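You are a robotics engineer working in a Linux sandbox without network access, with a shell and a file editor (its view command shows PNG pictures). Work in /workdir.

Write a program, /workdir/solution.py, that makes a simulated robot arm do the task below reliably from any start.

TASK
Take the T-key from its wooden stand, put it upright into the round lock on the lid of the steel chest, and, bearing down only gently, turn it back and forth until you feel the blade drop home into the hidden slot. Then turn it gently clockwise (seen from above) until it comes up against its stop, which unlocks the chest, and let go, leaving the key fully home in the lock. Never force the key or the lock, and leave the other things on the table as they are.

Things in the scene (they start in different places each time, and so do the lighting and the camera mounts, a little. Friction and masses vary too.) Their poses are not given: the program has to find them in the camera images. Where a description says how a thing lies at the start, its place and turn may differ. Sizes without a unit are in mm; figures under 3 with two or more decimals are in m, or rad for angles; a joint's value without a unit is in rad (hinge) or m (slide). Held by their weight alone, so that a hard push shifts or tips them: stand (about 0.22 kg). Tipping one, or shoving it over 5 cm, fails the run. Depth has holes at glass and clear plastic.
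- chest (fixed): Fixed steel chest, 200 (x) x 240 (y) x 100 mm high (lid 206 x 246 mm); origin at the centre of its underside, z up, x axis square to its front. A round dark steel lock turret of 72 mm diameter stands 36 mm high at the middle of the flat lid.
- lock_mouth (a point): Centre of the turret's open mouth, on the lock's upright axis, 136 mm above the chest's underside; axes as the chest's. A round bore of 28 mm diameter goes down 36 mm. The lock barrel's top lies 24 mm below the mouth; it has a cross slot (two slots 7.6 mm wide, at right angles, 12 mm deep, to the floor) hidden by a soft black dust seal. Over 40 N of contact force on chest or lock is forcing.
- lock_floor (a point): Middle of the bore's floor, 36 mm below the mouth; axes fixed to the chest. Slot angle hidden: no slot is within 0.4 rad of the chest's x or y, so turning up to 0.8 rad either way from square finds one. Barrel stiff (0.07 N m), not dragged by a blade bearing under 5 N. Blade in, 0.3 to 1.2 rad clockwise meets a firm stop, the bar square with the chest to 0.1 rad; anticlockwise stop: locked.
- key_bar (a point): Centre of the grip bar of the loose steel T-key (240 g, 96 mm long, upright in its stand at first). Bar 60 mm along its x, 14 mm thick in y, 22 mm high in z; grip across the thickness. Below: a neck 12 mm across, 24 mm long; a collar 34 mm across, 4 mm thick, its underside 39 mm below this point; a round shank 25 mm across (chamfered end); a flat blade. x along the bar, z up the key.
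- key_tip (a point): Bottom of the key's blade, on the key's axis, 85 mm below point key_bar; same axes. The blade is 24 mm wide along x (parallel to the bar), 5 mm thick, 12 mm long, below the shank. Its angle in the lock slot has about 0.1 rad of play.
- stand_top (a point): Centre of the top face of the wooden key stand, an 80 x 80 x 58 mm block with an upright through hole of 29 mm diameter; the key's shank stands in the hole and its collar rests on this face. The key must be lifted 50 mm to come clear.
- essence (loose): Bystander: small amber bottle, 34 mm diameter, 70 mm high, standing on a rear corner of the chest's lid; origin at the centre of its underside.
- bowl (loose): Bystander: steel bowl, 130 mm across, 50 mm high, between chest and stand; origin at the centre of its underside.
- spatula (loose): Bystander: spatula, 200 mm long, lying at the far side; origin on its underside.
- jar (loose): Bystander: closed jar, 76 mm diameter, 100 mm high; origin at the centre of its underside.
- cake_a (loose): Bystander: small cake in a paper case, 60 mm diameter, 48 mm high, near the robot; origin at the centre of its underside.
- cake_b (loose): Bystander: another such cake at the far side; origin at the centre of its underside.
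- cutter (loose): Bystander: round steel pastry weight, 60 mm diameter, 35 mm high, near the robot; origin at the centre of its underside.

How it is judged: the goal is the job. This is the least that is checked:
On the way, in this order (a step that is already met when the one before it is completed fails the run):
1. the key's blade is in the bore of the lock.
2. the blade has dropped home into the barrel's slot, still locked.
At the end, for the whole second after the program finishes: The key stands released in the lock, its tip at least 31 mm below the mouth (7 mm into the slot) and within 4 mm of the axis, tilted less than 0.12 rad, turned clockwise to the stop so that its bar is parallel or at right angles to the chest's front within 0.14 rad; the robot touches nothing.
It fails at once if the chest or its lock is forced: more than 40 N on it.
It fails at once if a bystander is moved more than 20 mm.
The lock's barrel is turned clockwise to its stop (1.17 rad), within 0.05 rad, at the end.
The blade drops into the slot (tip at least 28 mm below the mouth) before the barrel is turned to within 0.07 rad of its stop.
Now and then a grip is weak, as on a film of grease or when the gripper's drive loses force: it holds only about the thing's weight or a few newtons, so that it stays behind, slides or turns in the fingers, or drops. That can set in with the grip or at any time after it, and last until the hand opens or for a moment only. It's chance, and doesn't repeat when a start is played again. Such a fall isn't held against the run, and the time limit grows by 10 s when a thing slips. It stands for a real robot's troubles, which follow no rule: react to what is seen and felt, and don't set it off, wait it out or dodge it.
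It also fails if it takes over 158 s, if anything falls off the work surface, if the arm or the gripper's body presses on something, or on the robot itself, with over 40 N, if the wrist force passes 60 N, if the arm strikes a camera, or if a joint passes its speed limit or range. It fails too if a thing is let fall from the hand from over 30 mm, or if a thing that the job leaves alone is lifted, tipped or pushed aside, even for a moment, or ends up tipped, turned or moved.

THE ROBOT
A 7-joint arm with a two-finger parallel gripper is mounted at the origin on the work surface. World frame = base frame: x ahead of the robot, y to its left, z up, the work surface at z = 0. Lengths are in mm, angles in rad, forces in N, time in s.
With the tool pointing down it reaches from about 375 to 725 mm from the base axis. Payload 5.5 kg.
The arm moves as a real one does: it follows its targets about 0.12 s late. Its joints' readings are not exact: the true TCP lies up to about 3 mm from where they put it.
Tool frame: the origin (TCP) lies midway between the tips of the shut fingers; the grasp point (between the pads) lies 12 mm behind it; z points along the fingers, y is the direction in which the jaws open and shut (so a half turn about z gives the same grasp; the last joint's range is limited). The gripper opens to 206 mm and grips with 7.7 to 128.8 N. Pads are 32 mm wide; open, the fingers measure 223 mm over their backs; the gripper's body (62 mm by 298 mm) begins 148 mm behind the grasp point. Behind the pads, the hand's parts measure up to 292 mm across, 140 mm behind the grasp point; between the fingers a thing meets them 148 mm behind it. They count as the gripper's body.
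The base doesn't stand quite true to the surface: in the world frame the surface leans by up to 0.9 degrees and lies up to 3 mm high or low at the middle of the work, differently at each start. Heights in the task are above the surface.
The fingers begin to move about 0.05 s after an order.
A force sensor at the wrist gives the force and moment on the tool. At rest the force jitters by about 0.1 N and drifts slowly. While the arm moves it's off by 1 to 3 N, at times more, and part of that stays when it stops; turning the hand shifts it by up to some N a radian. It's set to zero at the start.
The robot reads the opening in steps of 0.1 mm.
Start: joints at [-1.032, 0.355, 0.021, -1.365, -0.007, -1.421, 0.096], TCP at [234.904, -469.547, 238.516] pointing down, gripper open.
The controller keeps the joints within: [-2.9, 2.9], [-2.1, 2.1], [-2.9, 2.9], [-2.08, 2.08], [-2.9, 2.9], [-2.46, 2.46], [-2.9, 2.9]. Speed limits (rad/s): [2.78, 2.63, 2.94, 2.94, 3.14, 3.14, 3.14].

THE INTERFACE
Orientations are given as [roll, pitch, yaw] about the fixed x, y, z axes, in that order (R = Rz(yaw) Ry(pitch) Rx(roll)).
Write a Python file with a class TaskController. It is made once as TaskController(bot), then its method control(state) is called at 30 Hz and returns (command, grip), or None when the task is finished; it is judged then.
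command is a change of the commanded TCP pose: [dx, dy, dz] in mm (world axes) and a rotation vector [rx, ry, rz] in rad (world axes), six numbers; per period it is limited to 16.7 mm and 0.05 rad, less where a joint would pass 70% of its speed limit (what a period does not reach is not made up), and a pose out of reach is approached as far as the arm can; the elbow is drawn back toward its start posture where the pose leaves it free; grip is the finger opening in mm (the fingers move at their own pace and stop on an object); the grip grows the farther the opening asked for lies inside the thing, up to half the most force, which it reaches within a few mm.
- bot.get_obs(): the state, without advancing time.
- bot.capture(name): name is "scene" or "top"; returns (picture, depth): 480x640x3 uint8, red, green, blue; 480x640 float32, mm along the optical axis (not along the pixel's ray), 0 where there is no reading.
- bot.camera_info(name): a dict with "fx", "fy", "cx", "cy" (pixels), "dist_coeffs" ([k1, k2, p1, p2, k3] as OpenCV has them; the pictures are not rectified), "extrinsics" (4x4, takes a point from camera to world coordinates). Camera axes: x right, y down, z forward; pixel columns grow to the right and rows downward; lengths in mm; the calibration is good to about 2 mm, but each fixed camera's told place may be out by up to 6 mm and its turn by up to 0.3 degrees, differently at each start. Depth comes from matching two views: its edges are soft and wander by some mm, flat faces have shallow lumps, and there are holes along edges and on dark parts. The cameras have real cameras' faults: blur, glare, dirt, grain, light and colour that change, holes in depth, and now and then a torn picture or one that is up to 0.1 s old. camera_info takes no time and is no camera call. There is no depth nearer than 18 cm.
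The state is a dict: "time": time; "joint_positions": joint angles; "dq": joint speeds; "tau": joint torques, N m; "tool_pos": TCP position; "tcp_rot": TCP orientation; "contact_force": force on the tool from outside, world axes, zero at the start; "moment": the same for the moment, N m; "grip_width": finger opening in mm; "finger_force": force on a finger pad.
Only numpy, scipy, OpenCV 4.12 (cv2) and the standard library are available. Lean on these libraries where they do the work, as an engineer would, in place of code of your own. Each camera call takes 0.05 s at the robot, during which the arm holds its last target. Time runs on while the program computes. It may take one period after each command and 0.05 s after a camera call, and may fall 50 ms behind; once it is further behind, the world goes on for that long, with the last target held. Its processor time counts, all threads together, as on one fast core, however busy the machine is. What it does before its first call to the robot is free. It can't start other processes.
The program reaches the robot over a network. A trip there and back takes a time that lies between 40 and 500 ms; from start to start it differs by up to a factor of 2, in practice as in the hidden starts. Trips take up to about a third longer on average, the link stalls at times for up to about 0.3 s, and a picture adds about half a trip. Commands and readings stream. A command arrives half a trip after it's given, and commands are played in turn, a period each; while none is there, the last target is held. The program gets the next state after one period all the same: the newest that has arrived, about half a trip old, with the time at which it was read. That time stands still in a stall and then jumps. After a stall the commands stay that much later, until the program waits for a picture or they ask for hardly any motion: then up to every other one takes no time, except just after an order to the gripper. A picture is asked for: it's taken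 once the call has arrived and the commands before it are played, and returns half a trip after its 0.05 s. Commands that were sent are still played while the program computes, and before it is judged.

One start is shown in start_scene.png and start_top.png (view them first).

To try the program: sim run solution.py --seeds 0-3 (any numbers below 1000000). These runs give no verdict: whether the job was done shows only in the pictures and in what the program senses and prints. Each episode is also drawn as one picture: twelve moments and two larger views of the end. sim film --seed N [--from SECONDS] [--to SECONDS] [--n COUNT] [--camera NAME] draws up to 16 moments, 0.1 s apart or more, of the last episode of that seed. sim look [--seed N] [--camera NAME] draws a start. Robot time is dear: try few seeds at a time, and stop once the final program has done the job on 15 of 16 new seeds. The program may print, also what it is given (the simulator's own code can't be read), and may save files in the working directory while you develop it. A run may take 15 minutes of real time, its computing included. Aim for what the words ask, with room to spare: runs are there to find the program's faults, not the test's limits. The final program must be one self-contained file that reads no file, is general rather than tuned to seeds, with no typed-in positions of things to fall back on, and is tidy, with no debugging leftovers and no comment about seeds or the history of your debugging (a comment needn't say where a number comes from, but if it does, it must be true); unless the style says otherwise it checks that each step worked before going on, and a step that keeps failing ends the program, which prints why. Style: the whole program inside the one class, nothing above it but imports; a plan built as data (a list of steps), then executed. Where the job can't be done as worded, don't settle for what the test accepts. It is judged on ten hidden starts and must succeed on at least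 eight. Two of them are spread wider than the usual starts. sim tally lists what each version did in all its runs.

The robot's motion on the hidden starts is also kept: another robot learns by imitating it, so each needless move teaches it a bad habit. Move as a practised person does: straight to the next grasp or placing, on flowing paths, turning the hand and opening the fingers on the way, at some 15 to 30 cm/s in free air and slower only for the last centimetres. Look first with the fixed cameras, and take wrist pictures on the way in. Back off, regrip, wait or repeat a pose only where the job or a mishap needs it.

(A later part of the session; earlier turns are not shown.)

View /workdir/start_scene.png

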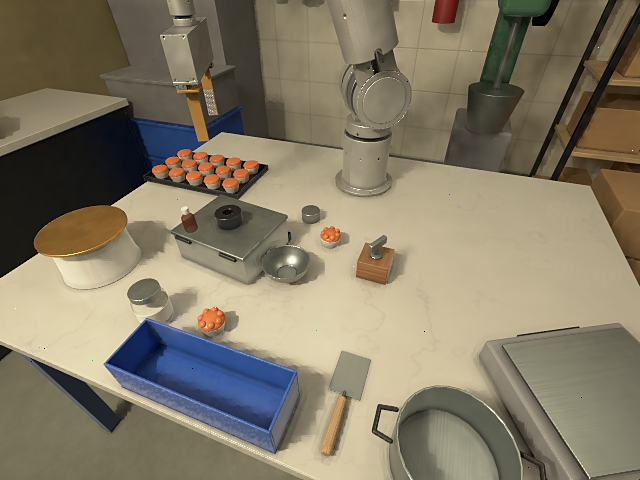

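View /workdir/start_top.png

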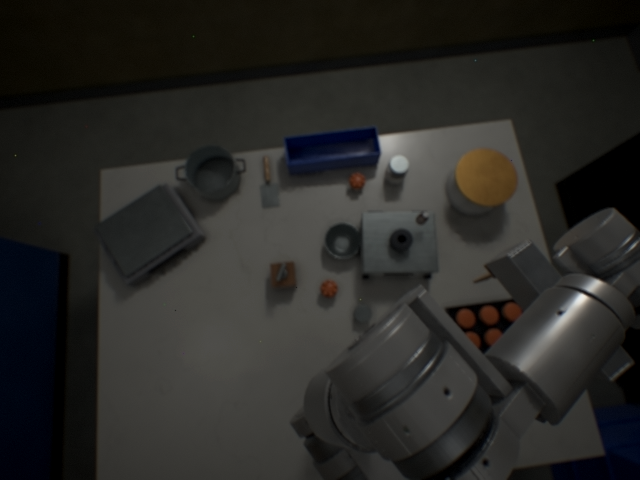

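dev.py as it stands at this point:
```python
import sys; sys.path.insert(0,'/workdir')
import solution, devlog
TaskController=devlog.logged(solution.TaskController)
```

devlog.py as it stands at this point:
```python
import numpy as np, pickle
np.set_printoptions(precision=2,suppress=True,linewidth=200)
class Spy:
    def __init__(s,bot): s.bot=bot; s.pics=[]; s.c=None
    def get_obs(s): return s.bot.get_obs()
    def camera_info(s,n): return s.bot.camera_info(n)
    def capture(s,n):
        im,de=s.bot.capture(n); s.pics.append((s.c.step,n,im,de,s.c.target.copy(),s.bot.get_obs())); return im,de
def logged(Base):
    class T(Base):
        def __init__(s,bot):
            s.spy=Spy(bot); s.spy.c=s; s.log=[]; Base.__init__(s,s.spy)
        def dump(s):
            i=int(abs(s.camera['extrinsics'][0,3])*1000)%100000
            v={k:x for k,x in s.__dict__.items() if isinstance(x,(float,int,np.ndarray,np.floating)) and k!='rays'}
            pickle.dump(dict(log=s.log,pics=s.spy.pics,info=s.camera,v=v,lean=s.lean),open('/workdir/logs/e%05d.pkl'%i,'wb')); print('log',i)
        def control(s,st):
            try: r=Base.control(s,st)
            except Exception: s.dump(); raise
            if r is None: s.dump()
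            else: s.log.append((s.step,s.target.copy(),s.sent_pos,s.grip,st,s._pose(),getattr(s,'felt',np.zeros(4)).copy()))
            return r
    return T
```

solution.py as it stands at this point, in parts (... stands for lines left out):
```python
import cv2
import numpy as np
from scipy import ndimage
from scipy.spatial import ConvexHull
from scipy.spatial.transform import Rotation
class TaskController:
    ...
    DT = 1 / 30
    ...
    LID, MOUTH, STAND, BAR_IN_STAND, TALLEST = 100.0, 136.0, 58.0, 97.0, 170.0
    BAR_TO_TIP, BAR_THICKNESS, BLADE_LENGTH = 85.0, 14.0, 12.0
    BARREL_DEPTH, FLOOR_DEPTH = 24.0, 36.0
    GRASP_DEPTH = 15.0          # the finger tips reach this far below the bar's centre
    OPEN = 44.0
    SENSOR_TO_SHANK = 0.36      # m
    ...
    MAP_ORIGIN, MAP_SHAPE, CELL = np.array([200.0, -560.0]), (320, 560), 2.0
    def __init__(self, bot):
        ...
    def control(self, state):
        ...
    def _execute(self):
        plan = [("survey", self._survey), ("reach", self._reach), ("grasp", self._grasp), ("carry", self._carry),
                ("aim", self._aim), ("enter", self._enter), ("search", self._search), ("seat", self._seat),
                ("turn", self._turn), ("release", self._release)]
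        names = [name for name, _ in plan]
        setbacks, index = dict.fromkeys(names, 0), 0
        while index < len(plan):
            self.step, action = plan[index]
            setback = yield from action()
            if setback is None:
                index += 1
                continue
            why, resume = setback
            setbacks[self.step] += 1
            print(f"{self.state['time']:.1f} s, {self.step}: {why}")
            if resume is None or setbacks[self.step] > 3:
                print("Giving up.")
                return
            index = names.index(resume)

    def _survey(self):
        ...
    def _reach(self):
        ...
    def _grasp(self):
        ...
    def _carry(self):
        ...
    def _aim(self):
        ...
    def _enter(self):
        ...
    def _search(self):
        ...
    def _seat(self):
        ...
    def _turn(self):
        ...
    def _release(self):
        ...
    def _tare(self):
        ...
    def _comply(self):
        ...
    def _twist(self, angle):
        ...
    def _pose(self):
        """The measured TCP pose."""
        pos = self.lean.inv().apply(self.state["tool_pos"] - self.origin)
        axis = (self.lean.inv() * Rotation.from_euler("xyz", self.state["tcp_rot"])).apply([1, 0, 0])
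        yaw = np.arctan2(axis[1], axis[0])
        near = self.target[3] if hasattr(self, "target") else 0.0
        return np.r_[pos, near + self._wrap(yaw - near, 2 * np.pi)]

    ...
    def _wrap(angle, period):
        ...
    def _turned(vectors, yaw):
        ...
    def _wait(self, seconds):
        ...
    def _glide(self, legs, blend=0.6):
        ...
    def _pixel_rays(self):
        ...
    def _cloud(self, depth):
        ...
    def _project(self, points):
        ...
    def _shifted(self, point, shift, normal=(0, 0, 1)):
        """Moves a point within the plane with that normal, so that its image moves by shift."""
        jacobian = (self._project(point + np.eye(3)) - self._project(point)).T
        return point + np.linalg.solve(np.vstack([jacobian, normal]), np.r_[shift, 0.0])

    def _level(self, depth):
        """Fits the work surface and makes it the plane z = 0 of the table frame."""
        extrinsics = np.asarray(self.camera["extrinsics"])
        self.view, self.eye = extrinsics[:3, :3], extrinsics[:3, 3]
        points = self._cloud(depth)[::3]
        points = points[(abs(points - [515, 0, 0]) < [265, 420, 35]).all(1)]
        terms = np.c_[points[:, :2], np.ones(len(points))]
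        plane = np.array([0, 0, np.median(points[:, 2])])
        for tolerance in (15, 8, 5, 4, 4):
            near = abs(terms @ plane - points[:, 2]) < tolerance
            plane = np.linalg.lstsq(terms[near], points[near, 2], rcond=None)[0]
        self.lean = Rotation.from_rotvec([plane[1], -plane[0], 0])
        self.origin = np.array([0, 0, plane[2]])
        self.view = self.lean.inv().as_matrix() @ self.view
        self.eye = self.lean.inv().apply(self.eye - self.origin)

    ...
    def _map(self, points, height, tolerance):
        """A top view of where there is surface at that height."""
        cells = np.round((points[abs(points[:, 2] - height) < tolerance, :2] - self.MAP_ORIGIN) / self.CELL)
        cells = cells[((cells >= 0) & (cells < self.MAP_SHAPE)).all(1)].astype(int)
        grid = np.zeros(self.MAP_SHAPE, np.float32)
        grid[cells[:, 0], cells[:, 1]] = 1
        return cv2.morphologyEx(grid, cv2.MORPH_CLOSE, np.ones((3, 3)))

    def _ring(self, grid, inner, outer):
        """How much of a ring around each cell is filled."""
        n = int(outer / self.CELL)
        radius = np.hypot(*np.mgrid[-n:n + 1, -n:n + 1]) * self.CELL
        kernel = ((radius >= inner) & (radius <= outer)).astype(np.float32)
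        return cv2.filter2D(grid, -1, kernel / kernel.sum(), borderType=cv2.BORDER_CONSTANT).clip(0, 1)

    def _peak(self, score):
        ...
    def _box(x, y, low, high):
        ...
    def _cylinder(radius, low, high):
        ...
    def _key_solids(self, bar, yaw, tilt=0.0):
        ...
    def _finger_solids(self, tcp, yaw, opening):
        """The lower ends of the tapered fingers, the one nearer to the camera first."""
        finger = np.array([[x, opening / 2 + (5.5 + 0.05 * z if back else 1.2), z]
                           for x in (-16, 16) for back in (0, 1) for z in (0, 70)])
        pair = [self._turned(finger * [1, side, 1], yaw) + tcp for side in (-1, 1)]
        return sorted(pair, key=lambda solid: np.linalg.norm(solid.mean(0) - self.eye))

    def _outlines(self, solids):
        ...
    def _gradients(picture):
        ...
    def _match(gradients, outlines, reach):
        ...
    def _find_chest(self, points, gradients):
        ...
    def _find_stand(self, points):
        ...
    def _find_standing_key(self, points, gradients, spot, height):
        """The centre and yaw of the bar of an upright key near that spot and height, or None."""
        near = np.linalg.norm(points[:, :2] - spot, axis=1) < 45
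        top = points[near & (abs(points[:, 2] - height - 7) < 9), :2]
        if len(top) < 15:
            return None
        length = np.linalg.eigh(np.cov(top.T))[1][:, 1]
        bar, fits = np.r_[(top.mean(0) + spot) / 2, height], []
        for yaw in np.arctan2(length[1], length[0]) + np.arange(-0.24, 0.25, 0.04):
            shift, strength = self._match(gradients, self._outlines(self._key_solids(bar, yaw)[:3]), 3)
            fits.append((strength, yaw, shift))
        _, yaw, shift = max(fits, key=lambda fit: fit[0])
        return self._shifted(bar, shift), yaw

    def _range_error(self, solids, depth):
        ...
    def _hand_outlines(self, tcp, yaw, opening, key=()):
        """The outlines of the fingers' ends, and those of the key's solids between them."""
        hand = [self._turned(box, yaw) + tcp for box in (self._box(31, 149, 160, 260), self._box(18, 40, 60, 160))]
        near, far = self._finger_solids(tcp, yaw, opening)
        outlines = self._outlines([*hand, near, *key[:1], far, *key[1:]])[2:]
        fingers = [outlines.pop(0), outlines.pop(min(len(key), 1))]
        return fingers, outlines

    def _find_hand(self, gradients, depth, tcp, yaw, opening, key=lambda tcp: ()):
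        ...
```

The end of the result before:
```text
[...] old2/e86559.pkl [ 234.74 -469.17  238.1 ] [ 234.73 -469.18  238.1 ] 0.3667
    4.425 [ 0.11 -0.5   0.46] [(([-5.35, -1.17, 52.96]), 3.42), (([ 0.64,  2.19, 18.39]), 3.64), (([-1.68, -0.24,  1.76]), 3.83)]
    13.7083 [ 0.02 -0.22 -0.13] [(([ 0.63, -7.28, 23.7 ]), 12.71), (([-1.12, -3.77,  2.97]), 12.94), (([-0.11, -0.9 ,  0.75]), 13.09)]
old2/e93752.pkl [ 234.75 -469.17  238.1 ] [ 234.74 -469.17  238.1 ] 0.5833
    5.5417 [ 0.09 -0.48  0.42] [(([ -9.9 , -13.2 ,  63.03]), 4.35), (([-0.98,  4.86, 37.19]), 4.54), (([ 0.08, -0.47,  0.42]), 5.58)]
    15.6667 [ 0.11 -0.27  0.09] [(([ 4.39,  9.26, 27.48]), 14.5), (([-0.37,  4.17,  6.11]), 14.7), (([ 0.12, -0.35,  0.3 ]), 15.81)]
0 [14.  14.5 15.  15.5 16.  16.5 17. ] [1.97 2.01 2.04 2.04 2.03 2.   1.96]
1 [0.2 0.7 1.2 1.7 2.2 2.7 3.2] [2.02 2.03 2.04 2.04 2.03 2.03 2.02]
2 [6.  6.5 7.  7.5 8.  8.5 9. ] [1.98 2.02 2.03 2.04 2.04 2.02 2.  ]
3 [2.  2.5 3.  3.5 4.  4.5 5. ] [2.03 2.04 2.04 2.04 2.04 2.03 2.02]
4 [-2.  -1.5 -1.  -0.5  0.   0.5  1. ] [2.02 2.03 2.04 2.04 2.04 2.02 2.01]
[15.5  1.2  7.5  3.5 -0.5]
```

```bash
cd /workdir; cat > solution.py <<'E'
import cv2
import numpy as np
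from scipy import ndimage
from scipy.spatial import ConvexHull
from scipy.spatial.transform import Rotation


class TaskController:
    """Takes the T-key from its stand, feels it into the chest's lock and unlocks the chest.

    Poses are [x, y, z, yaw] of the TCP in the table frame: the world frame levelled to the
    work surface. What the camera sees differs from what the joints report by self.bias,
    which is measured by looking at the fingers.

    The arm is too stiff and its readings come too late to control a force of a few newtons,
    so the grip limits the force: near the lock the key is held so lightly that it slides in
    the fingers, and on the barrel it bears with just its own weight.
    """

    DT = 1 / 30
    TRIES = 4                       # setbacks in one step that end the program

    # Heights above the surface and sizes, mm.
    LID, MOUTH, STAND, BAR_IN_STAND, TALLEST = 100.0, 136.0, 58.0, 97.0, 170.0
    BAR_TO_TIP, BAR_THICKNESS, BLADE_LENGTH = 85.0, 14.0, 12.0
    BARREL_DEPTH, FLOOR_DEPTH = 24.0, 36.0
    GRASP_DEPTH = 15.0              # the finger tips reach this far below the bar's centre
    HOVER = 28.0                    # the tip over the mouth: more than the key can have slid in the fingers
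    NEAREST = 415.0                 # paths keep this far from the base axis

    # Finger openings, mm. A pad presses with about 37 N per mm inside the bar.
    OPEN, SLACK, FEATHER, LIGHT, FIRM = 44.0, 14.6, 13.95, 13.91, 10.0

    # Angles anticlockwise from square with the chest, rad.
    NO_SLOT, FIRST_SLOT, LAST_SLOT = 0.22, 0.4, 1.2

    SENSOR_TO_SHANK = 0.36          # m
    TOO_HARD = 20.0                 # N

    # The part of the table that is searched, and the cell size of its map.
    MAP_ORIGIN, MAP_SHAPE, CELL = np.array([200.0, -560.0]), (320, 560), 2.0

    def __init__(self, bot):
        self.bot = bot
        self.camera = bot.camera_info("scene")
        self.rays = self._pixel_rays()
        self.state = bot.get_obs()
        self.lean, self.origin, self.lean_share = Rotation.identity(), np.zeros(3), 0.0
        self.target = np.zeros(4)
        self._take_pose()
        self.grip = float(self.state["grip_width"])

        self.bias = np.zeros(3)
        self.sightings = []         # the chest's [x, y, yaw] in each picture so far
        self.key_in_lock = self.stop_felt = False
        self.turn_rate = 0.0

        # A step returns None when it has worked, or else what went wrong and the step to go on from.
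        self.plan = [
            ("survey", self._survey),
            ("find key", self._find_key),
            ("reach", self._reach),
            ("grasp", self._grasp),
            ("carry", self._carry),
            ("aim", self._aim),
            ("enter", self._enter),
            ("search", self._search),
            ("unlock", self._unlock),
            ("let go", self._let_go),
            ("check", self._check),
        ]
        self.setbacks = {name: 0 for name, _ in self.plan}
        self.program = self._execute()

    def control(self, state):
        self.state = state
        if next(self.program, "finished") == "finished":
            return None
        self.lean_share = min(self.lean_share + self.DT, 1.0)
        pos = self.lean.apply(self.target[:3]) + self.origin
        rot = (Rotation.from_rotvec(self.lean.as_rotvec() * self.lean_share)
               * Rotation.from_euler("xyz", [np.pi, 0.0, self.target[3]]))
        command = np.r_[pos - self.sent_pos, (rot * self.sent_rot.inv()).as_rotvec()]
        self.sent_pos, self.sent_rot = pos, rot
        return command, self.grip

    def _execute(self):
        names, index = [name for name, _ in self.plan], 0
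        while index < len(self.plan):
            self.step, action = self.plan[index]
            setback = yield from action() or ()
            if setback is None:
                index += 1
                continue
            why, resume = setback
            self.setbacks[self.step] += 1
            print(f"{self.state['time']:.1f} s, {self.step}: {why}")
            if resume is None or self.setbacks[self.step] >= self.TRIES:
                print(f"Giving up at '{self.step}': {why}")
                return
            index = names.index(resume)
        print("The chest is unlocked and the key is home.")

    # ------------------------------------------------------------------ the steps

    def _survey(self):
        """Finds the work surface and the chest."""
        picture, self.depth = self.bot.capture("scene")
        self.state, self.gradients = self.bot.get_obs(), self._gradients(picture)
        self._level(self.depth)
        self._take_pose()
        chest = self._find_chest(self._cloud(self.depth))
        if chest is None:
            return "no chest in sight", "survey"
        self._fit_chest(*chest, reach=6)
        yield from ()

    def _find_key(self):
        """Finds the key in the latest picture, in the lock or in its stand."""
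        key = self._key_in_the_lock()
        self.key_in_lock = key is not None
        key = key or self._key_in_the_stand()
        if key is None:
            yield from self._look()
            return "no upright key in sight", "find key"
        self.bar, self.bar_yaw = key

    def _reach(self):
        """Brings the open hand over the key, and sees there where the fingers really are."""
        self.grip = self.OPEN
        if self.key_in_lock:
            yaw = self.square + 0.5 + self._wrap(self.bar_yaw - self.square - 0.5, np.pi)
        else:
            yaw = self._easy_yaw(self.bar_yaw, self.bar, 0.3)
        above = self.bar - self.bias + [0, 0, 50]
        way = above[:2] - self.target[:2]
        legs = [([*above, yaw], 150)]
        if np.linalg.norm(way) > 70:
            clear = max(self.TALLEST + 40, above[2])
            legs.insert(0, ([*(above[:2] - 50 * way / np.linalg.norm(way)), clear, yaw], 280))
        yield from self._glide(legs)
        pose = yield from self._look(0.2)
        key = self._fit_standing_key(self.bar[:2], self.bar[2])
        hand = self._find_hand(pose[:3] + self.bias, yaw, self.OPEN, 13)
        if key is None or hand is None:
            return "the key or the fingers are not where they should be", "find key"
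        self.bias, self.bar = hand - pose[:3], key[0]
        self.bar_yaw = yaw + self._wrap(key[1] - yaw, np.pi)
        print("DBG bias", self.bias, self.bar, self.bar_yaw - yaw)

    def _grasp(self):
        """Takes the bar across its thickness."""
        grasp = np.r_[self.bar - self.bias - [0, 0, self.GRASP_DEPTH], self.bar_yaw]
        yield from self._glide([(grasp + [0, 0, 35, 0], 120), (grasp, 120)], blend=0.4)
        self.zero = self._wrench()
        for self.grip in np.linspace(32, self.SLACK, 9):
            yield
        if self.key_in_lock:
            self.square += np.pi / 2 * np.floor((self.bar_yaw - self.square + 0.3) / (np.pi / 2))
            self.recentre = np.zeros(2)
            yield from self._wait(0.7)
            return "the key is in the lock already", "search"
        self.grip = self.FIRM
        for _ in range(50):
            if self.state["finger_force"] > 40 and self._holding():
                return None
            yield
        return "no firm grip on the bar", "let go"

    def _carry(self):
        """Lifts the key out and arcs over to the lock, turning it square with the chest on the way."""
        start, lock = self.target.copy(), self.mouth - self.bias
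        # The blade has most room across its thickness, so that is turned along the line of sight.
        view = self.eye - self.mouth
        broadside = self._easy_yaw(np.arctan2(view[1], view[0]) + np.pi / 2, lock, 0.5)
        self.square = broadside - self._wrap(broadside - self.chest_yaw, np.pi / 2)
        yaw = np.clip(broadside, self.square - self.NO_SLOT, self.square + self.NO_SLOT)
        tip_down = start[2] - (self.bar[2] - self.BAR_TO_TIP)
        high, way = tip_down + self.TALLEST + 30, lock[:2] - start[:2]
        legs = [([*start[:2], tip_down + 125, start[3]], 200),
                ([*(start[:2] + 0.35 * way), high, start[3] + 0.35 * (yaw - start[3])], 280),
                ([*(lock[:2] - 25 * way / np.linalg.norm(way)), high, yaw], 280),
                ([*lock[:2], tip_down + self.MOUTH + self.HOVER, yaw], 90)]
        if not (yield from self._glide(legs, as_long_as=self._holding)):
            return "the key has slipped out", "let go"
        self.tip_depth, self.tip_depth_doubt = -self.HOVER, 2.5

    def _aim(self):
        """Sees the key and the lock in one picture, and works out where the hand has to go."""
        self.grip = self.FIRM
        pose = yield from self._look(0.4)
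        if not self._holding():
            return "the key has slipped out", "let go"
        hand = self._find_hand(pose[:3] + self.bias, pose[3], self.BAR_THICKNESS, 10)
        tip = None if hand is None else self._find_held_key(hand, pose[3])
        if tip is None:
            return "the key can't be made out in the hand", "aim"
        # The height that is known by touch or travel sharpens the camera's weak sense of distance.
        ray = (tip - self.eye) / np.linalg.norm(tip - self.eye)
        surprise = self.MOUTH - self.tip_depth - tip[2]
        print("DBG aim hand", hand - pose[:3], "tip-hand", self._turned(tip - hand, -pose[3]), "tip", tip - self.mouth, "surprise", surprise, "settle", pose - self.target)
        if abs(surprise) < 6:
            slide = ray * surprise / ray[2] / (1 + (self.tip_depth_doubt / ray[2] / 2.0) ** 2)
            tip, hand = tip + slide, hand + slide
        self.bias = hand - pose[:3]
        self.over_mouth = pose[:3] + self.mouth - tip
        self.over_mouth[:2] += ray[:2] * (0, 0, 2.5, -2.5)[self.setbacks["enter"]]
        self.tip_along_bar = self._turned(tip - hand, -pose[3])[0]
        self.room = (tip[2] + 50) - hand[2]

    def _enter(self):
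        """Lowers the lightly held key through the mouth until its blade rests on the barrel."""
        depth_at = lambda pose: self.over_mouth[2] - pose[2]
        again = self.setbacks["enter"] > 0
        if depth_at(self.target) > -3 and depth_at(self.target) < 17:
            yield from self._glide([([*self.target[:2], self.over_mouth[2] + 5, self.target[3]], 30)], blend=0.3)
            yield from self._glide([([*self.over_mouth[:2], *self.target[2:]], 30)], blend=0.3)
            yield from self._wait(0.8)
        aside, readings, pressed, speed = self.over_mouth[:2] - self.target[:2], [], [], 0.0
        shares = iter(np.hanning(16) / np.hanning(16).sum())
        while len(pressed) < (5 if pressed and pressed[0] > 18 else 30):
            depth, reached = depth_at(self.target), depth_at(self._pose())
            if len(readings) < 5 or reached < -4:
                readings.append(self._wrench())
                self.zero = np.median(readings[-8:], 0)
            load = self._comply()
            pressed = pressed + [reached] if load[2] > (1.9 if pressed else 2.2) else []
            if load[2] > self.TOO_HARD or not self._holding():
                break
            if depth > self.BARREL_DEPTH + 7:
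                return "the barrel was not felt", "let go"
            self.grip = self.FIRM if depth < -7 else self.LIGHT if depth < 19 else self.FEATHER
            wanted = np.interp(depth, [-22, -4, 19, 22], [55, 4 if again else 10, 10, 3.5])
            speed = 0.0 if pressed else min(wanted, speed + 150 * self.DT)
            self.target[:3] += np.r_[aside * next(shares, 0.0), -speed * self.DT]
            yield
        print("DBG touch", pressed[:1], self.target[:2] - self.over_mouth[:2], load)
        if not self._holding():
            return "the key has slipped out", "let go"
        if load[2] > self.TOO_HARD:
            self.grip = self.SLACK
            yield from self._glide([(self.target + [0, 0, 8, 0], 60)], blend=0.1)
        if pressed[0] < 18 or load[2] > self.TOO_HARD:
            self.tip_depth, self.tip_depth_doubt = (0.0 if pressed[0] < 6 else self.BLADE_LENGTH), 1.0
            return "the key stands on the rim", "aim"
        # What the hand has to slide along and down the bar to sit centred on it.
        on_barrel = self.MOUTH - self.BARREL_DEPTH + self.BAR_TO_TIP - self.GRASP_DEPTH - self.bias[2]
        self.recentre = np.array([self.tip_along_bar, min(on_barrel - self.target[2], 0.0)])

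    def _search(self):
        """Turns the key to and fro on the barrel until the barrel's stiffness tells that the blade is in."""
        self.grip, self.stop_felt = self.SLACK, False
        caught = yield from self._sweep(self.LAST_SLOT)
        print("DBG forth", caught, self._pose()[3] - self.square, self.target[3] - self.square)
        if caught is None:
            return "something jams", "let go"

    def _unlock(self):
        """Turns clockwise, ever more slowly, until the torque rises at the stop."""
        torques, angles = [], []
        while True:
            load = self._comply()
            angle, reached = self.target[3] - self.square, self._pose()[3] - self.square
            torques.append(load[3])
            angles.append(reached)
            if load[2] > self.TOO_HARD or not self.BAR_THICKNESS - 1.5 < self.state["grip_width"] < self.SLACK + 2.5:
                return "the key does not follow the fingers", "let go"
            torque = np.median(torques[-3:])
            if reached > 0.03 or len(torques) < 12:
                turning = np.median(torques[-12:])
            if torque > max(turning, 0.05) + 0.06 or torque > 0.2:
                break
            if reached < 0.2 and np.mean(torques[-10:]) < 0.03 and max(angles) > self.FIRST_SLOT - 0.1:
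                self.target[:2] += 0
                return "the blade has not dropped in", "search"
            if reached < -0.16:
                return "no stop was felt", "let go"
            self._twist(-np.clip(0.02 + 1.6 * (angle + 0.03), 0.02, 0.4))
            yield
        print("DBG stop", reached, angle, turning, torque)
        self.target[3], self.turn_rate = self.square + reached, 0.0
        if reached > 0.1:
            return "the barrel sticks short of its stop", "let go"
        self.stop_felt = True

    def _let_go(self):
        """Opens the hand and takes it up out of the camera's way."""
        self.grip, self.turn_rate = self.OPEN, 0.0
        yield from self._wait(0.3)
        over_lock = np.linalg.norm(self.target[:2] - self.mouth[:2]) < 60
        clear = self.MOUTH + 110 if over_lock else self.BAR_IN_STAND + 50
        if self.target[2] < clear:
            yield from self._glide([([*self.target[:2], clear, self.target[3]], 150)], blend=0.4)
        yield from self._look(0.0 if self.stop_felt else 0.5)

    def _check(self):
        """Makes sure that the key stands home in the lock, square with the chest."""
        key = self._key_in_the_lock()
        if key is None:
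            return "the key is not in the lock", "find key"
        depth = self.MOUTH + self.BAR_TO_TIP - key[0][2]
        askew = self._wrap(key[1] - self.chest_yaw, np.pi / 2)
        print("DBG check", depth, askew, key[0] - self.mouth)
        if not self.stop_felt or depth < self.FLOOR_DEPTH - 5 or abs(askew) > 0.25:
            return "the key is not yet turned home", "find key"
        yield from ()

    # ------------------------------------------------------------------ motion and touch

    def _pose(self):
        """The measured TCP pose."""
        pos = self.lean.inv().apply(self.state["tool_pos"] - self.origin)
        axis = (self.lean.inv() * Rotation.from_euler("xyz", self.state["tcp_rot"])).apply([1, 0, 0])
        return np.r_[pos, self.target[3] + self._wrap(np.arctan2(axis[1], axis[0]) - self.target[3], 2 * np.pi)]

    def _take_pose(self):
        """Takes the pose that the resting arm has as the commanded one."""
        self.target = self._pose()
        self.sent_pos = np.array(self.state["tool_pos"], float)
        self.sent_rot = Rotation.from_euler("xyz", self.state["tcp_rot"])

    @staticmethod
    def _wrap(angle, period):
        return (angle + period / 2) % period - period / 2

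    @staticmethod
    def _turned(vectors, yaw):
        return Rotation.from_euler("z", yaw).apply(vectors)

    def _easy_yaw(self, yaw, place, ahead):
        """That yaw or its opposite, whichever leaves the wrist mid-range after turning on by ahead."""
        middle = np.arctan2(place[1], place[0]) - ahead
        return middle + self._wrap(yaw - middle, np.pi)

    def _holding(self):
        return abs(self.state["grip_width"] - self.BAR_THICKNESS) < 2 and self.state["finger_force"] > 0.2

    def _wrench(self):
        return np.r_[self.state["contact_force"], self.state["moment"]]

    def _wait(self, seconds):
        for _ in range(round(seconds / self.DT)):
            yield

    def _glide(self, legs, blend=0.6, as_long_as=lambda: True):
        """Follows (pose, speed) legs as one smooth path. Brakes and returns False if as_long_as fails."""
        poses, times = [self.target.copy()], [0.0]
        for pose, speed in legs:
            change = np.asarray(pose, float) - poses[-1]
            poses.append(poses[-1] + change)
            times.append(times[-1] + max(np.linalg.norm(change[:3]) / speed, abs(change[3]) / 1.1, self.DT))
        window = np.hanning(round(blend / self.DT) + 2)[1:-1]
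        clock = np.arange(1, times[-1] / self.DT + len(window)) * self.DT
        path = np.transpose([np.interp(clock, times, axis) for axis in np.transpose(poses)])
        nearest = np.interp(clock, times, np.minimum(np.linalg.norm(np.array(poses)[:, :2], axis=1), self.NEAREST))
        path[:, :2] *= np.maximum(nearest / np.linalg.norm(path[:, :2], axis=1), 1)[:, None]
        recent, going = [poses[0]] * len(window), True
        for pose in path:
            going = going and as_long_as()
            recent = recent[1:] + [pose if going else recent[-1]]
            self.target = np.average(recent, 0, window)
            yield
            if not going and recent[0] is recent[-1]:
                break
        return going

    def _comply(self):
        """Gives way to sideways forces. Returns the force on the key and the torque about its axis."""
        wrench = self._wrench() - self.zero
        # The moments tell the sideways force much more finely than the force readings do.
        self.felt = load = np.array([-wrench[4] / self.SENSOR_TO_SHANK, wrench[3] / self.SENSOR_TO_SHANK, wrench[2], wrench[5]])
        side = np.linalg.norm(load[:2])
        if side > 0.5:
            self.target[:2] += load[:2] / side * min(0.6 * (side - 0.5), 1.2) * self.DT
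        return load

    def _twist(self, rate):
        """One period of turning at that rate, reached smoothly, while the slack hand centres on the bar."""
        self.turn_rate += np.clip(rate - self.turn_rate, -1.5 * self.DT, 1.5 * self.DT)
        slide = np.clip(self.recentre, -np.array([8, 25]) * self.DT, np.array([8, 25]) * self.DT)
        self.recentre -= slide
        self.target += np.r_[self._turned([slide[0], 0, slide[1]], self.target[3]), self.turn_rate * self.DT]

    def _sweep(self, end):
        """Turns anticlockwise up to that angle. Returns whether the blade caught, or None if it jams."""
        torques = []
        while self.target[3] - self.square < end - 0.03:
            load = self._comply()
            torques.append(load[3])
            if load[2] > self.TOO_HARD:
                return None
            if len(torques) > 5 and np.median(torques[-5:]) < np.median(torques[-30:-5]) - 0.04:
                return True
            self._twist(0.3)
            yield
        return False

    # ------------------------------------------------------------------ camera geometry

    def _look(self, settle=0.0):
        """Takes a picture, again if the chest seems to have moved in it. Returns the hand's pose."""
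        yield from self._wait(settle)
        for _ in range(3):
            picture, self.depth = self.bot.capture("scene")
            self.state, self.gradients = self.bot.get_obs(), self._gradients(picture)
            if self._fit_chest(self.mouth, self.chest_yaw, reach=3) < 2.0:
                break
        pose = self._pose()
        if settle and np.linalg.norm((pose - self.target)[:3]) > 5:
            self._take_pose()
        return pose

    def _pixel_rays(self):
        c = self.camera
        matrix = np.array([[c["fx"], 0, c["cx"]], [0, c["fy"], c["cy"]], [0, 0, 1]])
        pixels = np.stack(np.meshgrid(np.arange(640.0), np.arange(480.0)), -1)
        flat = cv2.undistortPoints(pixels.reshape(-1, 1, 2), matrix, np.asarray(c["dist_coeffs"], float))
        return np.dstack([flat.reshape(480, 640, 2), np.ones((480, 640))])

    def _cloud(self, depth):
        return (self.rays[depth > 0] * depth[depth > 0, None]) @ self.view.T + self.eye

    def _project(self, points):
        c = self.camera
        local = (np.asarray(points) - self.eye) @ self.view
        flat = local[..., :2] / local[..., 2:]
        r2 = (flat ** 2).sum(-1, keepdims=True)
        k = c["dist_coeffs"]
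        return flat * (1 + r2 * (k[0] + r2 * (k[1] + r2 * k[4]))) * [c["fx"], c["fy"]] + [c["cx"], c["cy"]]

    def _shifted(self, point, shift, normal=(0, 0, 1)):
        """Moves a point within the plane with that normal, so that its image moves by shift."""
        jacobian = (self._project(point + np.eye(3)) - self._project(point)).T
        return point + np.linalg.solve(np.vstack([jacobian, normal]), np.r_[shift, 0.0])

    def _pixels(self, length, place):
        return length * self.camera["fx"] / ((place - self.eye) @ self.view[:, 2])

    def _level(self, depth):
        """Fits the work surface and makes it the plane z = 0 of the table frame."""
        extrinsics = np.asarray(self.camera["extrinsics"])
        self.view, self.eye = extrinsics[:3, :3], extrinsics[:3, 3]
        points = self._cloud(depth)[::3]
        points = points[(abs(points - [515, 0, 0]) < [265, 420, 35]).all(1)]
        terms = np.c_[points[:, :2], np.ones(len(points))]
        plane = np.array([0, 0, np.median(points[:, 2])])
        for tolerance in (15, 8, 5, 4, 4):
            near = abs(terms @ plane - points[:, 2]) < tolerance
            plane = np.linalg.lstsq(terms[near], points[near, 2], rcond=None)[0]
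        self.lean = Rotation.from_rotvec([plane[1], -plane[0], 0])
        self.origin = np.array([0, 0, plane[2]])
        self.view = self.lean.inv().as_matrix() @ self.view
        self.eye = self.lean.inv().apply(self.eye - self.origin)

    # ------------------------------------------------------------------ top views from depth

    def _map(self, points, height, tolerance):
        """A top view of where there is surface at that height."""
        cells = np.round((points[abs(points[:, 2] - height) < tolerance, :2] - self.MAP_ORIGIN) / self.CELL)
        cells = cells[((cells >= 0) & (cells < self.MAP_SHAPE)).all(1)].astype(int)
        grid = np.zeros(self.MAP_SHAPE, np.float32)
        grid[cells[:, 0], cells[:, 1]] = 1
        return cv2.morphologyEx(grid, cv2.MORPH_CLOSE, np.ones((3, 3)))

    def _ring(self, grid, inner, outer):
        """How much of a ring around each cell is filled."""
        n = int(outer / self.CELL)
        radius = np.hypot(*np.mgrid[-n:n + 1, -n:n + 1]) * self.CELL
        kernel = ((radius >= inner) & (radius <= outer)).astype(np.float32)
        return cv2.filter2D(grid, -1, kernel / kernel.sum(), borderType=cv2.BORDER_CONSTANT).clip(0, 1)

    def _peak(self, score):
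        cell = np.unravel_index(score.argmax(), score.shape)
        return self.MAP_ORIGIN + np.array(cell) * self.CELL, score.max()

    # ------------------------------------------------------------------ shapes, as corners of convex solids

    @staticmethod
    def _box(x, y, low, high):
        return np.array([[i * x, j * y, z] for i in (-1, 1) for j in (-1, 1) for z in (low, high)], float)

    @staticmethod
    def _cylinder(radius, low, high):
        angles = np.linspace(0, 2 * np.pi, 32, endpoint=False)
        rim = radius * np.c_[np.cos(angles), np.sin(angles)]
        return np.c_[np.vstack([rim, rim]), np.repeat([low, high], len(rim))]

    def _key_solids(self, bar, yaw, tilt=0.0):
        """Bar, neck, collar, shank and blade, a little undersize where edges are rounded."""
        parts = [self._box(29.3, 6.4, -10.4, 10.4), self._cylinder(6, -35, -11), self._cylinder(16.7, -39, -35),
                 self._cylinder(12.5, -71, -39), self._box(12, 2.5, -85, -73)]
        rotation = Rotation.from_euler("yz", [tilt, yaw])
        return [rotation.apply(part) + bar for part in parts]

    def _finger_solids(self, tcp, yaw, opening):
        """The lower ends of the tapered fingers, the one nearer to the camera first."""
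        finger = np.array([[x, opening / 2 + (7.5 + 0.06 * z if back else 1.2), z]
                           for x in (-15.4, 15.4) for back in (False, True) for z in (0, 70)])
        pair = [self._turned(finger * [1, side, 1], yaw) + tcp for side in (-1, 1)]
        return sorted(pair, key=lambda solid: np.linalg.norm(solid.mean(0) - self.eye))

    # ------------------------------------------------------------------ fitting shapes to the picture

    def _outlines(self, solids):
        """Image points and normals on the visible outline of each solid, given front to back."""
        outlines, in_front = [], []
        for solid in solids:
            hull = cv2.convexHull(self._project(solid).astype(np.float32))
            corners = np.vstack([hull[:, 0], hull[:1, 0]])
            along = np.r_[0, np.cumsum(np.linalg.norm(np.diff(corners, axis=0), axis=1))]
            marks = np.arange(0, along[-1], 0.8)
            points = np.stack([np.interp(marks, along, axis) for axis in corners.T], 1)
            tangents = np.roll(points, -1, 0) - np.roll(points, 1, 0)
            normals = tangents[:, ::-1] * [1, -1] / np.linalg.norm(tangents, axis=1, keepdims=True)
            seen = [all(cv2.pointPolygonTest(other, point, True) < -0.7 for other in in_front)
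                    for point in points.tolist()]
            outlines.append(np.c_[points, normals][seen])
            in_front.append(hull)
        return outlines

    def _hand_outlines(self, tcp, yaw, opening, key=()):
        """The outlines of the fingers' ends, and those of the key's solids between them."""
        hand = [self._turned(box, yaw) + tcp for box in (self._box(31, 149, 160, 260), self._box(18, 40, 60, 160))]
        near, far = self._finger_solids(tcp, yaw, opening)
        outlines = self._outlines([*hand, near, *key[:1], far, *key[1:]])[2:]
        fingers = [outlines.pop(0), outlines.pop(min(len(key), 1))]
        return fingers, outlines

    @staticmethod
    def _gradients(picture):
        smooth = cv2.GaussianBlur(np.sqrt(picture.astype(np.float32) + 8), (0, 0), 0.7)
        return cv2.Sobel(smooth, -1, 1, 0, ksize=1), cv2.Sobel(smooth, -1, 0, 1, ksize=1)

    def _match(self, outlines, reach):
        """The strength of the best edges within reach of the outlines, and the image shift to them."""
        outline, best = np.vstack(outlines).astype(np.float32), np.zeros(2)
        if len(outline) < 10:
            return 0.0, best
        for span, pitch in ((reach, 0.7), (0.4, 0.1)):
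            steps = np.arange(-round(span / pitch), round(span / pitch) + 1) * pitch
            shifts = best + np.stack(np.meshgrid(steps, steps), -1).reshape(-1, 2)
            at = (outline[None, :, :2] + shifts[:, None]).astype(np.float32)
            across = sum(cv2.remap(gradient, at, None, cv2.INTER_CUBIC) * outline[:, 2 + axis, None]
                         for axis, gradient in enumerate(self.gradients))
            strength = np.sqrt(np.linalg.norm(cv2.blur(across, (5, 1)), axis=2) + 0.3).mean(1)
            best = shifts[strength.argmax()]
        return strength.max(), best

    def _range_error(self, solids):
        """How much farther away the solids are seen than drawn; None if the depth does not show them."""
        corners = self._project(np.vstack(solids))
        low, high = corners.min(0).astype(int).clip(0), corners.max(0).astype(int).clip(1) + 2
        window = np.s_[low[1]:high[1], low[0]:high[0]]
        rays, depth = self.rays[window] @ self.view.T, self.depth[window]
        drawn = np.full(depth.shape, 1e4, np.float32)
        for solid in solids:
            faces = ConvexHull(solid).equations
            facing = rays @ faces[:, :3].T
            reach = -(faces[:, :3] @ self.eye + faces[:, 3]) / facing
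            enter = np.where(facing < 0, reach, 0).max(2)
            hit = enter < np.where(facing > 0, reach, np.inf).min(2)
            drawn[hit] = np.minimum(drawn, enter)[hit]
        errors, valid = depth - drawn, (depth > 0) & (drawn < 1e4)
        agree = valid & (abs(errors) < 20)
        if agree.sum() < max(10, 0.4 * (valid & (errors > -20)).sum()):
            return None
        flat = errors[agree & (cv2.morphologyEx(drawn, cv2.MORPH_GRADIENT, np.ones((3, 3))) < 12)]
        return np.median(flat) * len(flat) / (len(flat) + 15) if len(flat) else 0.0

    # ------------------------------------------------------------------ finding things

    def _find_chest(self, points):
        """Roughly the lock's mouth and the chest's yaw, or None."""
        lid, turret = self._map(points, self.LID, 7), self._map(points, self.MOUTH, 9)
        spot, score = self._peak(self._ring(turret, 12, 36) * self._ring(lid, 45, 95))
        if score < 0.08:
            return None
        mouth = np.r_[spot, self.MOUTH]
        top = points[(abs(points[:, 2] - self.LID) < 6) & (np.linalg.norm(points - mouth, axis=1) < 175)] - mouth
        yaws = np.arange(-np.pi / 2, np.pi / 2, 0.02)
        inside = [(abs(self._turned(top, -yaw)[:, :2]) < [103, 123]).all(1).mean() for yaw in yaws]
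        return mouth, yaws[ndimage.gaussian_filter1d(inside, 2, mode="wrap").argmax()]

    def _fit_chest(self, mouth, yaw, reach):
        """Adds a sighting of the turret and the lid. Returns how far it lies from the others, in mm."""
        first, rise = mouth, self.MOUTH - self.LID
        for span in (reach, 0):
            solids = [self._cylinder(14, 0, 0) + mouth, self._cylinder(35.7, -rise, 0) + mouth]
            mouth = self._shifted(mouth, self._match(self._outlines(solids), span)[1])
        lid = self._box(102.5, 122.5, -rise, -rise)
        for turns in (np.arange(-3, 4) * 0.025, np.arange(-2, 3) * 0.007):
            yaw = max(yaw + turns, key=lambda a: self._match(self._outlines([self._turned(lid, a) + mouth]), 0)[0])
        self.sightings.append([*mouth[:2], yaw])
        x, y, self.chest_yaw = np.median(self.sightings, 0)
        self.mouth = np.array([x, y, self.MOUTH])
        return np.linalg.norm(mouth - first)

    def _key_in_the_stand(self):
        points = self._cloud(self.depth)
        bar = self._map(points, self.BAR_IN_STAND + 8, 9)
        score = self._ring(self._map(points, self.STAND, 7), 15, 42) * np.sqrt(self._ring(bar, 0, 28).clip(0, 0.3))
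        score *= (1 - self._ring(self._map(points, 90, 50), 60, 75)) * (1 - self._ring(bar, 36, 50))
        spot, score = self._peak(score)
        return self._fit_standing_key(spot, self.BAR_IN_STAND) if score > 0.12 else None

    def _key_in_the_lock(self):
        heights = self.MOUTH + self.BAR_TO_TIP - np.array([self.BARREL_DEPTH, self.FLOOR_DEPTH])
        points = self._cloud(self.depth)
        near = np.linalg.norm(points[:, :2] - self.mouth[:2], axis=1) < 45
        top = points[near & (abs(points[:, 2] - heights.mean() - 5) < 25), 2]
        if len(top) < 15:
            return None
        seen = np.percentile(top, 85) - 10
        return self._fit_standing_key(self.mouth[:2], heights[abs(heights - seen).argmin()])

    def _fit_standing_key(self, spot, height):
        """The centre and yaw of the bar of an upright key near that spot and height, or None."""
        points = self._cloud(self.depth)
        points = points[abs(points[:, 2] - height - 5) < 11, :2]
        top = points[np.linalg.norm(points - spot, axis=1) < 45]
        if len(top) < 15:
            return None
        length = np.linalg.eigh(np.cov(top.T))[1][:, 1]
        bar, fits = np.r_[(top.mean(0) + spot) / 2, height], []
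        for yaw in np.arctan2(length[1], length[0]) + np.arange(-0.24, 0.25, 0.04):
            fits.append((*self._match(self._outlines(self._key_solids(bar, yaw)[:3]), 3), yaw))
        _, shift, yaw = max(fits, key=lambda fit: fit[0])
        return self._shifted(bar, shift), yaw

    def _find_hand(self, tcp, yaw, opening, doubt):
        """Where the TCP is seen, within doubt mm of a guess, or None."""
        ray = (tcp - self.eye) / np.linalg.norm(tcp - self.eye)
        for reach in (doubt, 2):
            fingers = self._hand_outlines(tcp, yaw, opening)[0]
            tcp = self._shifted(tcp, self._match(fingers, self._pixels(reach, tcp))[1], ray)
        error = self._range_error(self._finger_solids(tcp, yaw, opening))
        return None if error is None else tcp + ray * error / (ray @ self.view[:, 2])

    def _find_held_key(self, hand, yaw):
        """The tip of the key between the fingers, where it may have slid or swung; or None."""
        across = self._turned([0, 1, 0], yaw)

        def fit(bar, tilt, reach):
            outlines = self._hand_outlines(hand, yaw, self.BAR_THICKNESS, self._key_solids(bar, yaw, tilt))[1]
            strength, shift = self._match(outlines, self._pixels(reach, bar))
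            return strength, self._shifted(bar, shift, across), tilt

        gripped = hand + [0, 0, self.GRASP_DEPTH]
        as_gripped = fit(fit(gripped, 0.0, 7)[1], 0.0, 1)
        _, bar, tilt = max((fit(gripped - [0, 0, 5], tilt, 18) for tilt in np.arange(-3, 4) * 0.12),
                           key=lambda result: result[0])
        slipped = max((fit(bar, tilt + change, 4) for change in (-0.06, -0.03, 0, 0.03, 0.06)),
                      key=lambda result: result[0])
        print("DBG key", as_gripped[0], slipped[0], slipped[2], slipped[1] - as_gripped[1])
        _, bar, tilt = slipped if slipped[0] > 1.04 * as_gripped[0] else as_gripped
        solids = self._key_solids(bar, yaw, tilt)
        error = self._range_error(solids[2:4])
        print("DBG key range", error)
        return None if error is None else bar - Rotation.from_euler("yz", [tilt, yaw]).apply([0, 0, self.BAR_TO_TIP])
E
sed -i 's/yield from action() or ()/yield from action()/' solution.py
sed -i 's/s.spy.c=s; s.log=\[\];/s.spy.c=s; s.log=[]; s.step="";/' devlog.py
mkdir -p old3; mv logs/* old3; sim run dev.py --seeds 1-4
```

```text
seed 1: ran (32.62 s, 1.05 s of it while the program computed)
  peaks (forces smoothed over 0.04 s; joint_speed as a share of its limit): {'wrist_N': 9.99, 'joint_speed': 0.47}
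  printed:
    DBG bias [ 3.08  2.08 -3.36] [ 614.8  -129.73   97.  ] -0.021876822237159033
    DBG key 2.1554687 2.1489747 0.0 [-0.01  0.13 -0.05]
    DBG key range -1.1466641
    DBG aim hand [ 1.33  3.88 -4.15] tip-hand [ -0.07  -0.   -70.45] tip [-1.97  1.84 25.74] surprise 2.2616592926179635 settle [-0.21 -0.03 -1.02  0.  ]
    DBG touch [np.float64(25.071461200262775)] [-0.67  0.72] [-0.65  0.41  6.92 -0.  ]
    DBG forth True 0.6391893851082959 0.7934446557053021
    DBG stop 0.48834903820821185 0.2917779890386363 0.039794024366260505 0.1135655909873342
    20.3 s, unlock: the barrel sticks short of its stop
    DBG check 36.0 0.3990093728307964 [ 0.46 -1.44 49.  ]
    22.5 s, check: the key is not yet turned home
    DBG bias [ 3.79 -0.94 -3.19] [594.55 185.2  185.  ] 0.007222634668979211
    26.2 s, grasp: the key is in the lock already
    DBG forth True 0.27350956635276513 0.5712320074997762
    DBG stop -0.06516629626294645 0.007571163881703091 0.07966777562237452 0.1577663692061683
    DBG check 36.0 0.0057366773056570786 [-0.35 -1.51 49.  ]
    The chest is unlocked and the key is home.
    log 86559
seed 2: ran (35.18 s, 0.61 s of it while the program computed)
  peaks (forces smoothed over 0.04 s; joint_speed as a share of its limit): {'wrist_N': 6.97, 'joint_speed': 0.21}
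  printed:
    DBG bias [-0.28  4.42 -0.94] [579.59 172.51  97.  ] -0.01933301817782418
    DBG key 1.5533937 1.5533626 0.0 [-0.08  0.04 -0.05]
    DBG key range -1.1858704
    DBG aim hand [-1.45  5.57 -5.41] tip-hand [  2.62  -0.   -70.89] tip [ 1.17 -0.23 22.07] surprise 5.932974463632064 settle [-0.   -0.21 -0.57 -0.  ]
    DBG touch [np.float64(25.191478282077895)] [-0.22 -0.18] [-0.49 -0.16  5.93  0.01]
    DBG forth False 0.9458771551457688 1.175000000000001
    DBG stop -0.06732540474481824 -0.08227272625629106 0.08062407049734124 0.14213160653879095
    DBG check 36.0 -0.020629587569766183 [-0.27 -0.36 49.  ]
    The chest is unlocked and the key is home.
    log 93752
seed 3: ran (31.0 s, 0.54 s of it while the program computed)
  peaks (forces smoothed over 0.04 s; joint_speed as a share of its limit): {'wrist_N': 5.6, 'joint_speed': 0.19}
  printed:
    DBG bias [1.41 1.59 0.24] [515.8  207.14  97.  ] 0.022129271969767217
    DBG key 1.8061647 1.8081005 0.0 [ 0.   -0.01  0.08]
    DBG key range -0.79052454
    DBG aim hand [ 3.97  3.55 -3.27] tip-hand [  1.37   0.   -68.66] tip [ 3.21  0.4  26.24] surprise 1.759890540678441 settle [ 0.22 -0.26  0.41  0.  ]
    DBG touch [np.float64(26.037321718188934)] [-1.15  0.06] [ 0.01 -0.27  6.61 -0.  ]
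    DBG forth True 0.7331892737319297 0.9450000000000005
    DBG stop -0.07212899674366269 -0.08710296849143062 0.06362557403069174 0.12412118339745101
    DBG check 36.0 0.05588427560653919 [-0.68 -1.75 49.  ]
    The chest is unlocked and the key is home.
    log 85053
seed 4: ran (33.12 s, 0.9 s of it while the program computed)
  peaks (forces smoothed over 0.04 s; joint_speed as a share of its limit): {'wrist_N': 12.77, 'joint_speed': 0.2}
  printed:
    DBG bias [-4.1   0.77  3.67] [434.14 219.4   97.  ] -0.011253575785370451
    DBG key 1.9674143 1.9693688 0.0 [-0.05  0.03 -0.1 ]
    DBG key range 0.4913165
    DBG aim hand [-1.86  2.21  0.77] tip-hand [  3.35  -0.   -69.27] tip [ 5.2  -0.14 24.97] surprise 3.031969381077289 settle [-0.03 -0.09 -0.87  0.  ]
    DBG touch [np.float64(24.20260748697899)] [-0. -0.] [-0.22  0.06  6.51  0.01]
    DBG forth True 0.6257342563329181 0.7750000000000005
    DBG stop 0.45426623926200155 0.26000000000000084 0.0483636145493057 0.11204537759568357
    21.0 s, unlock: the barrel sticks short of its stop
    DBG check 36.0 0.3699081806780833 [-1.77 -1.84 49.  ]
    23.2 s, check: the key is not yet turned home
    DBG bias [-1.48 -0.1   0.57] [ 493.61 -122.98  185.  ] -0.00018062597399515212
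    26.9 s, grasp: the key is in the lock already
    DBG forth True 0.2564073207328093 0.5447275547040882
    DBG stop -0.07796006354139307 0.007604262012103763 0.07425278716483297 0.15568323138789653
    DBG check 36.0 0.03743938888053311 [-0.42 -1.42 49.  ]
    The chest is unlocked and the key is home.
    log 97908
seed 1 drawn, picture: /workdir/pics/film_25_1.png
seed 2 drawn, picture: /workdir/pics/film_25_2.png
seed 3 drawn, picture: /workdir/pics/film_25_3.png
seed 4 drawn, picture: /workdir/pics/film_25_4.png
4 run
```

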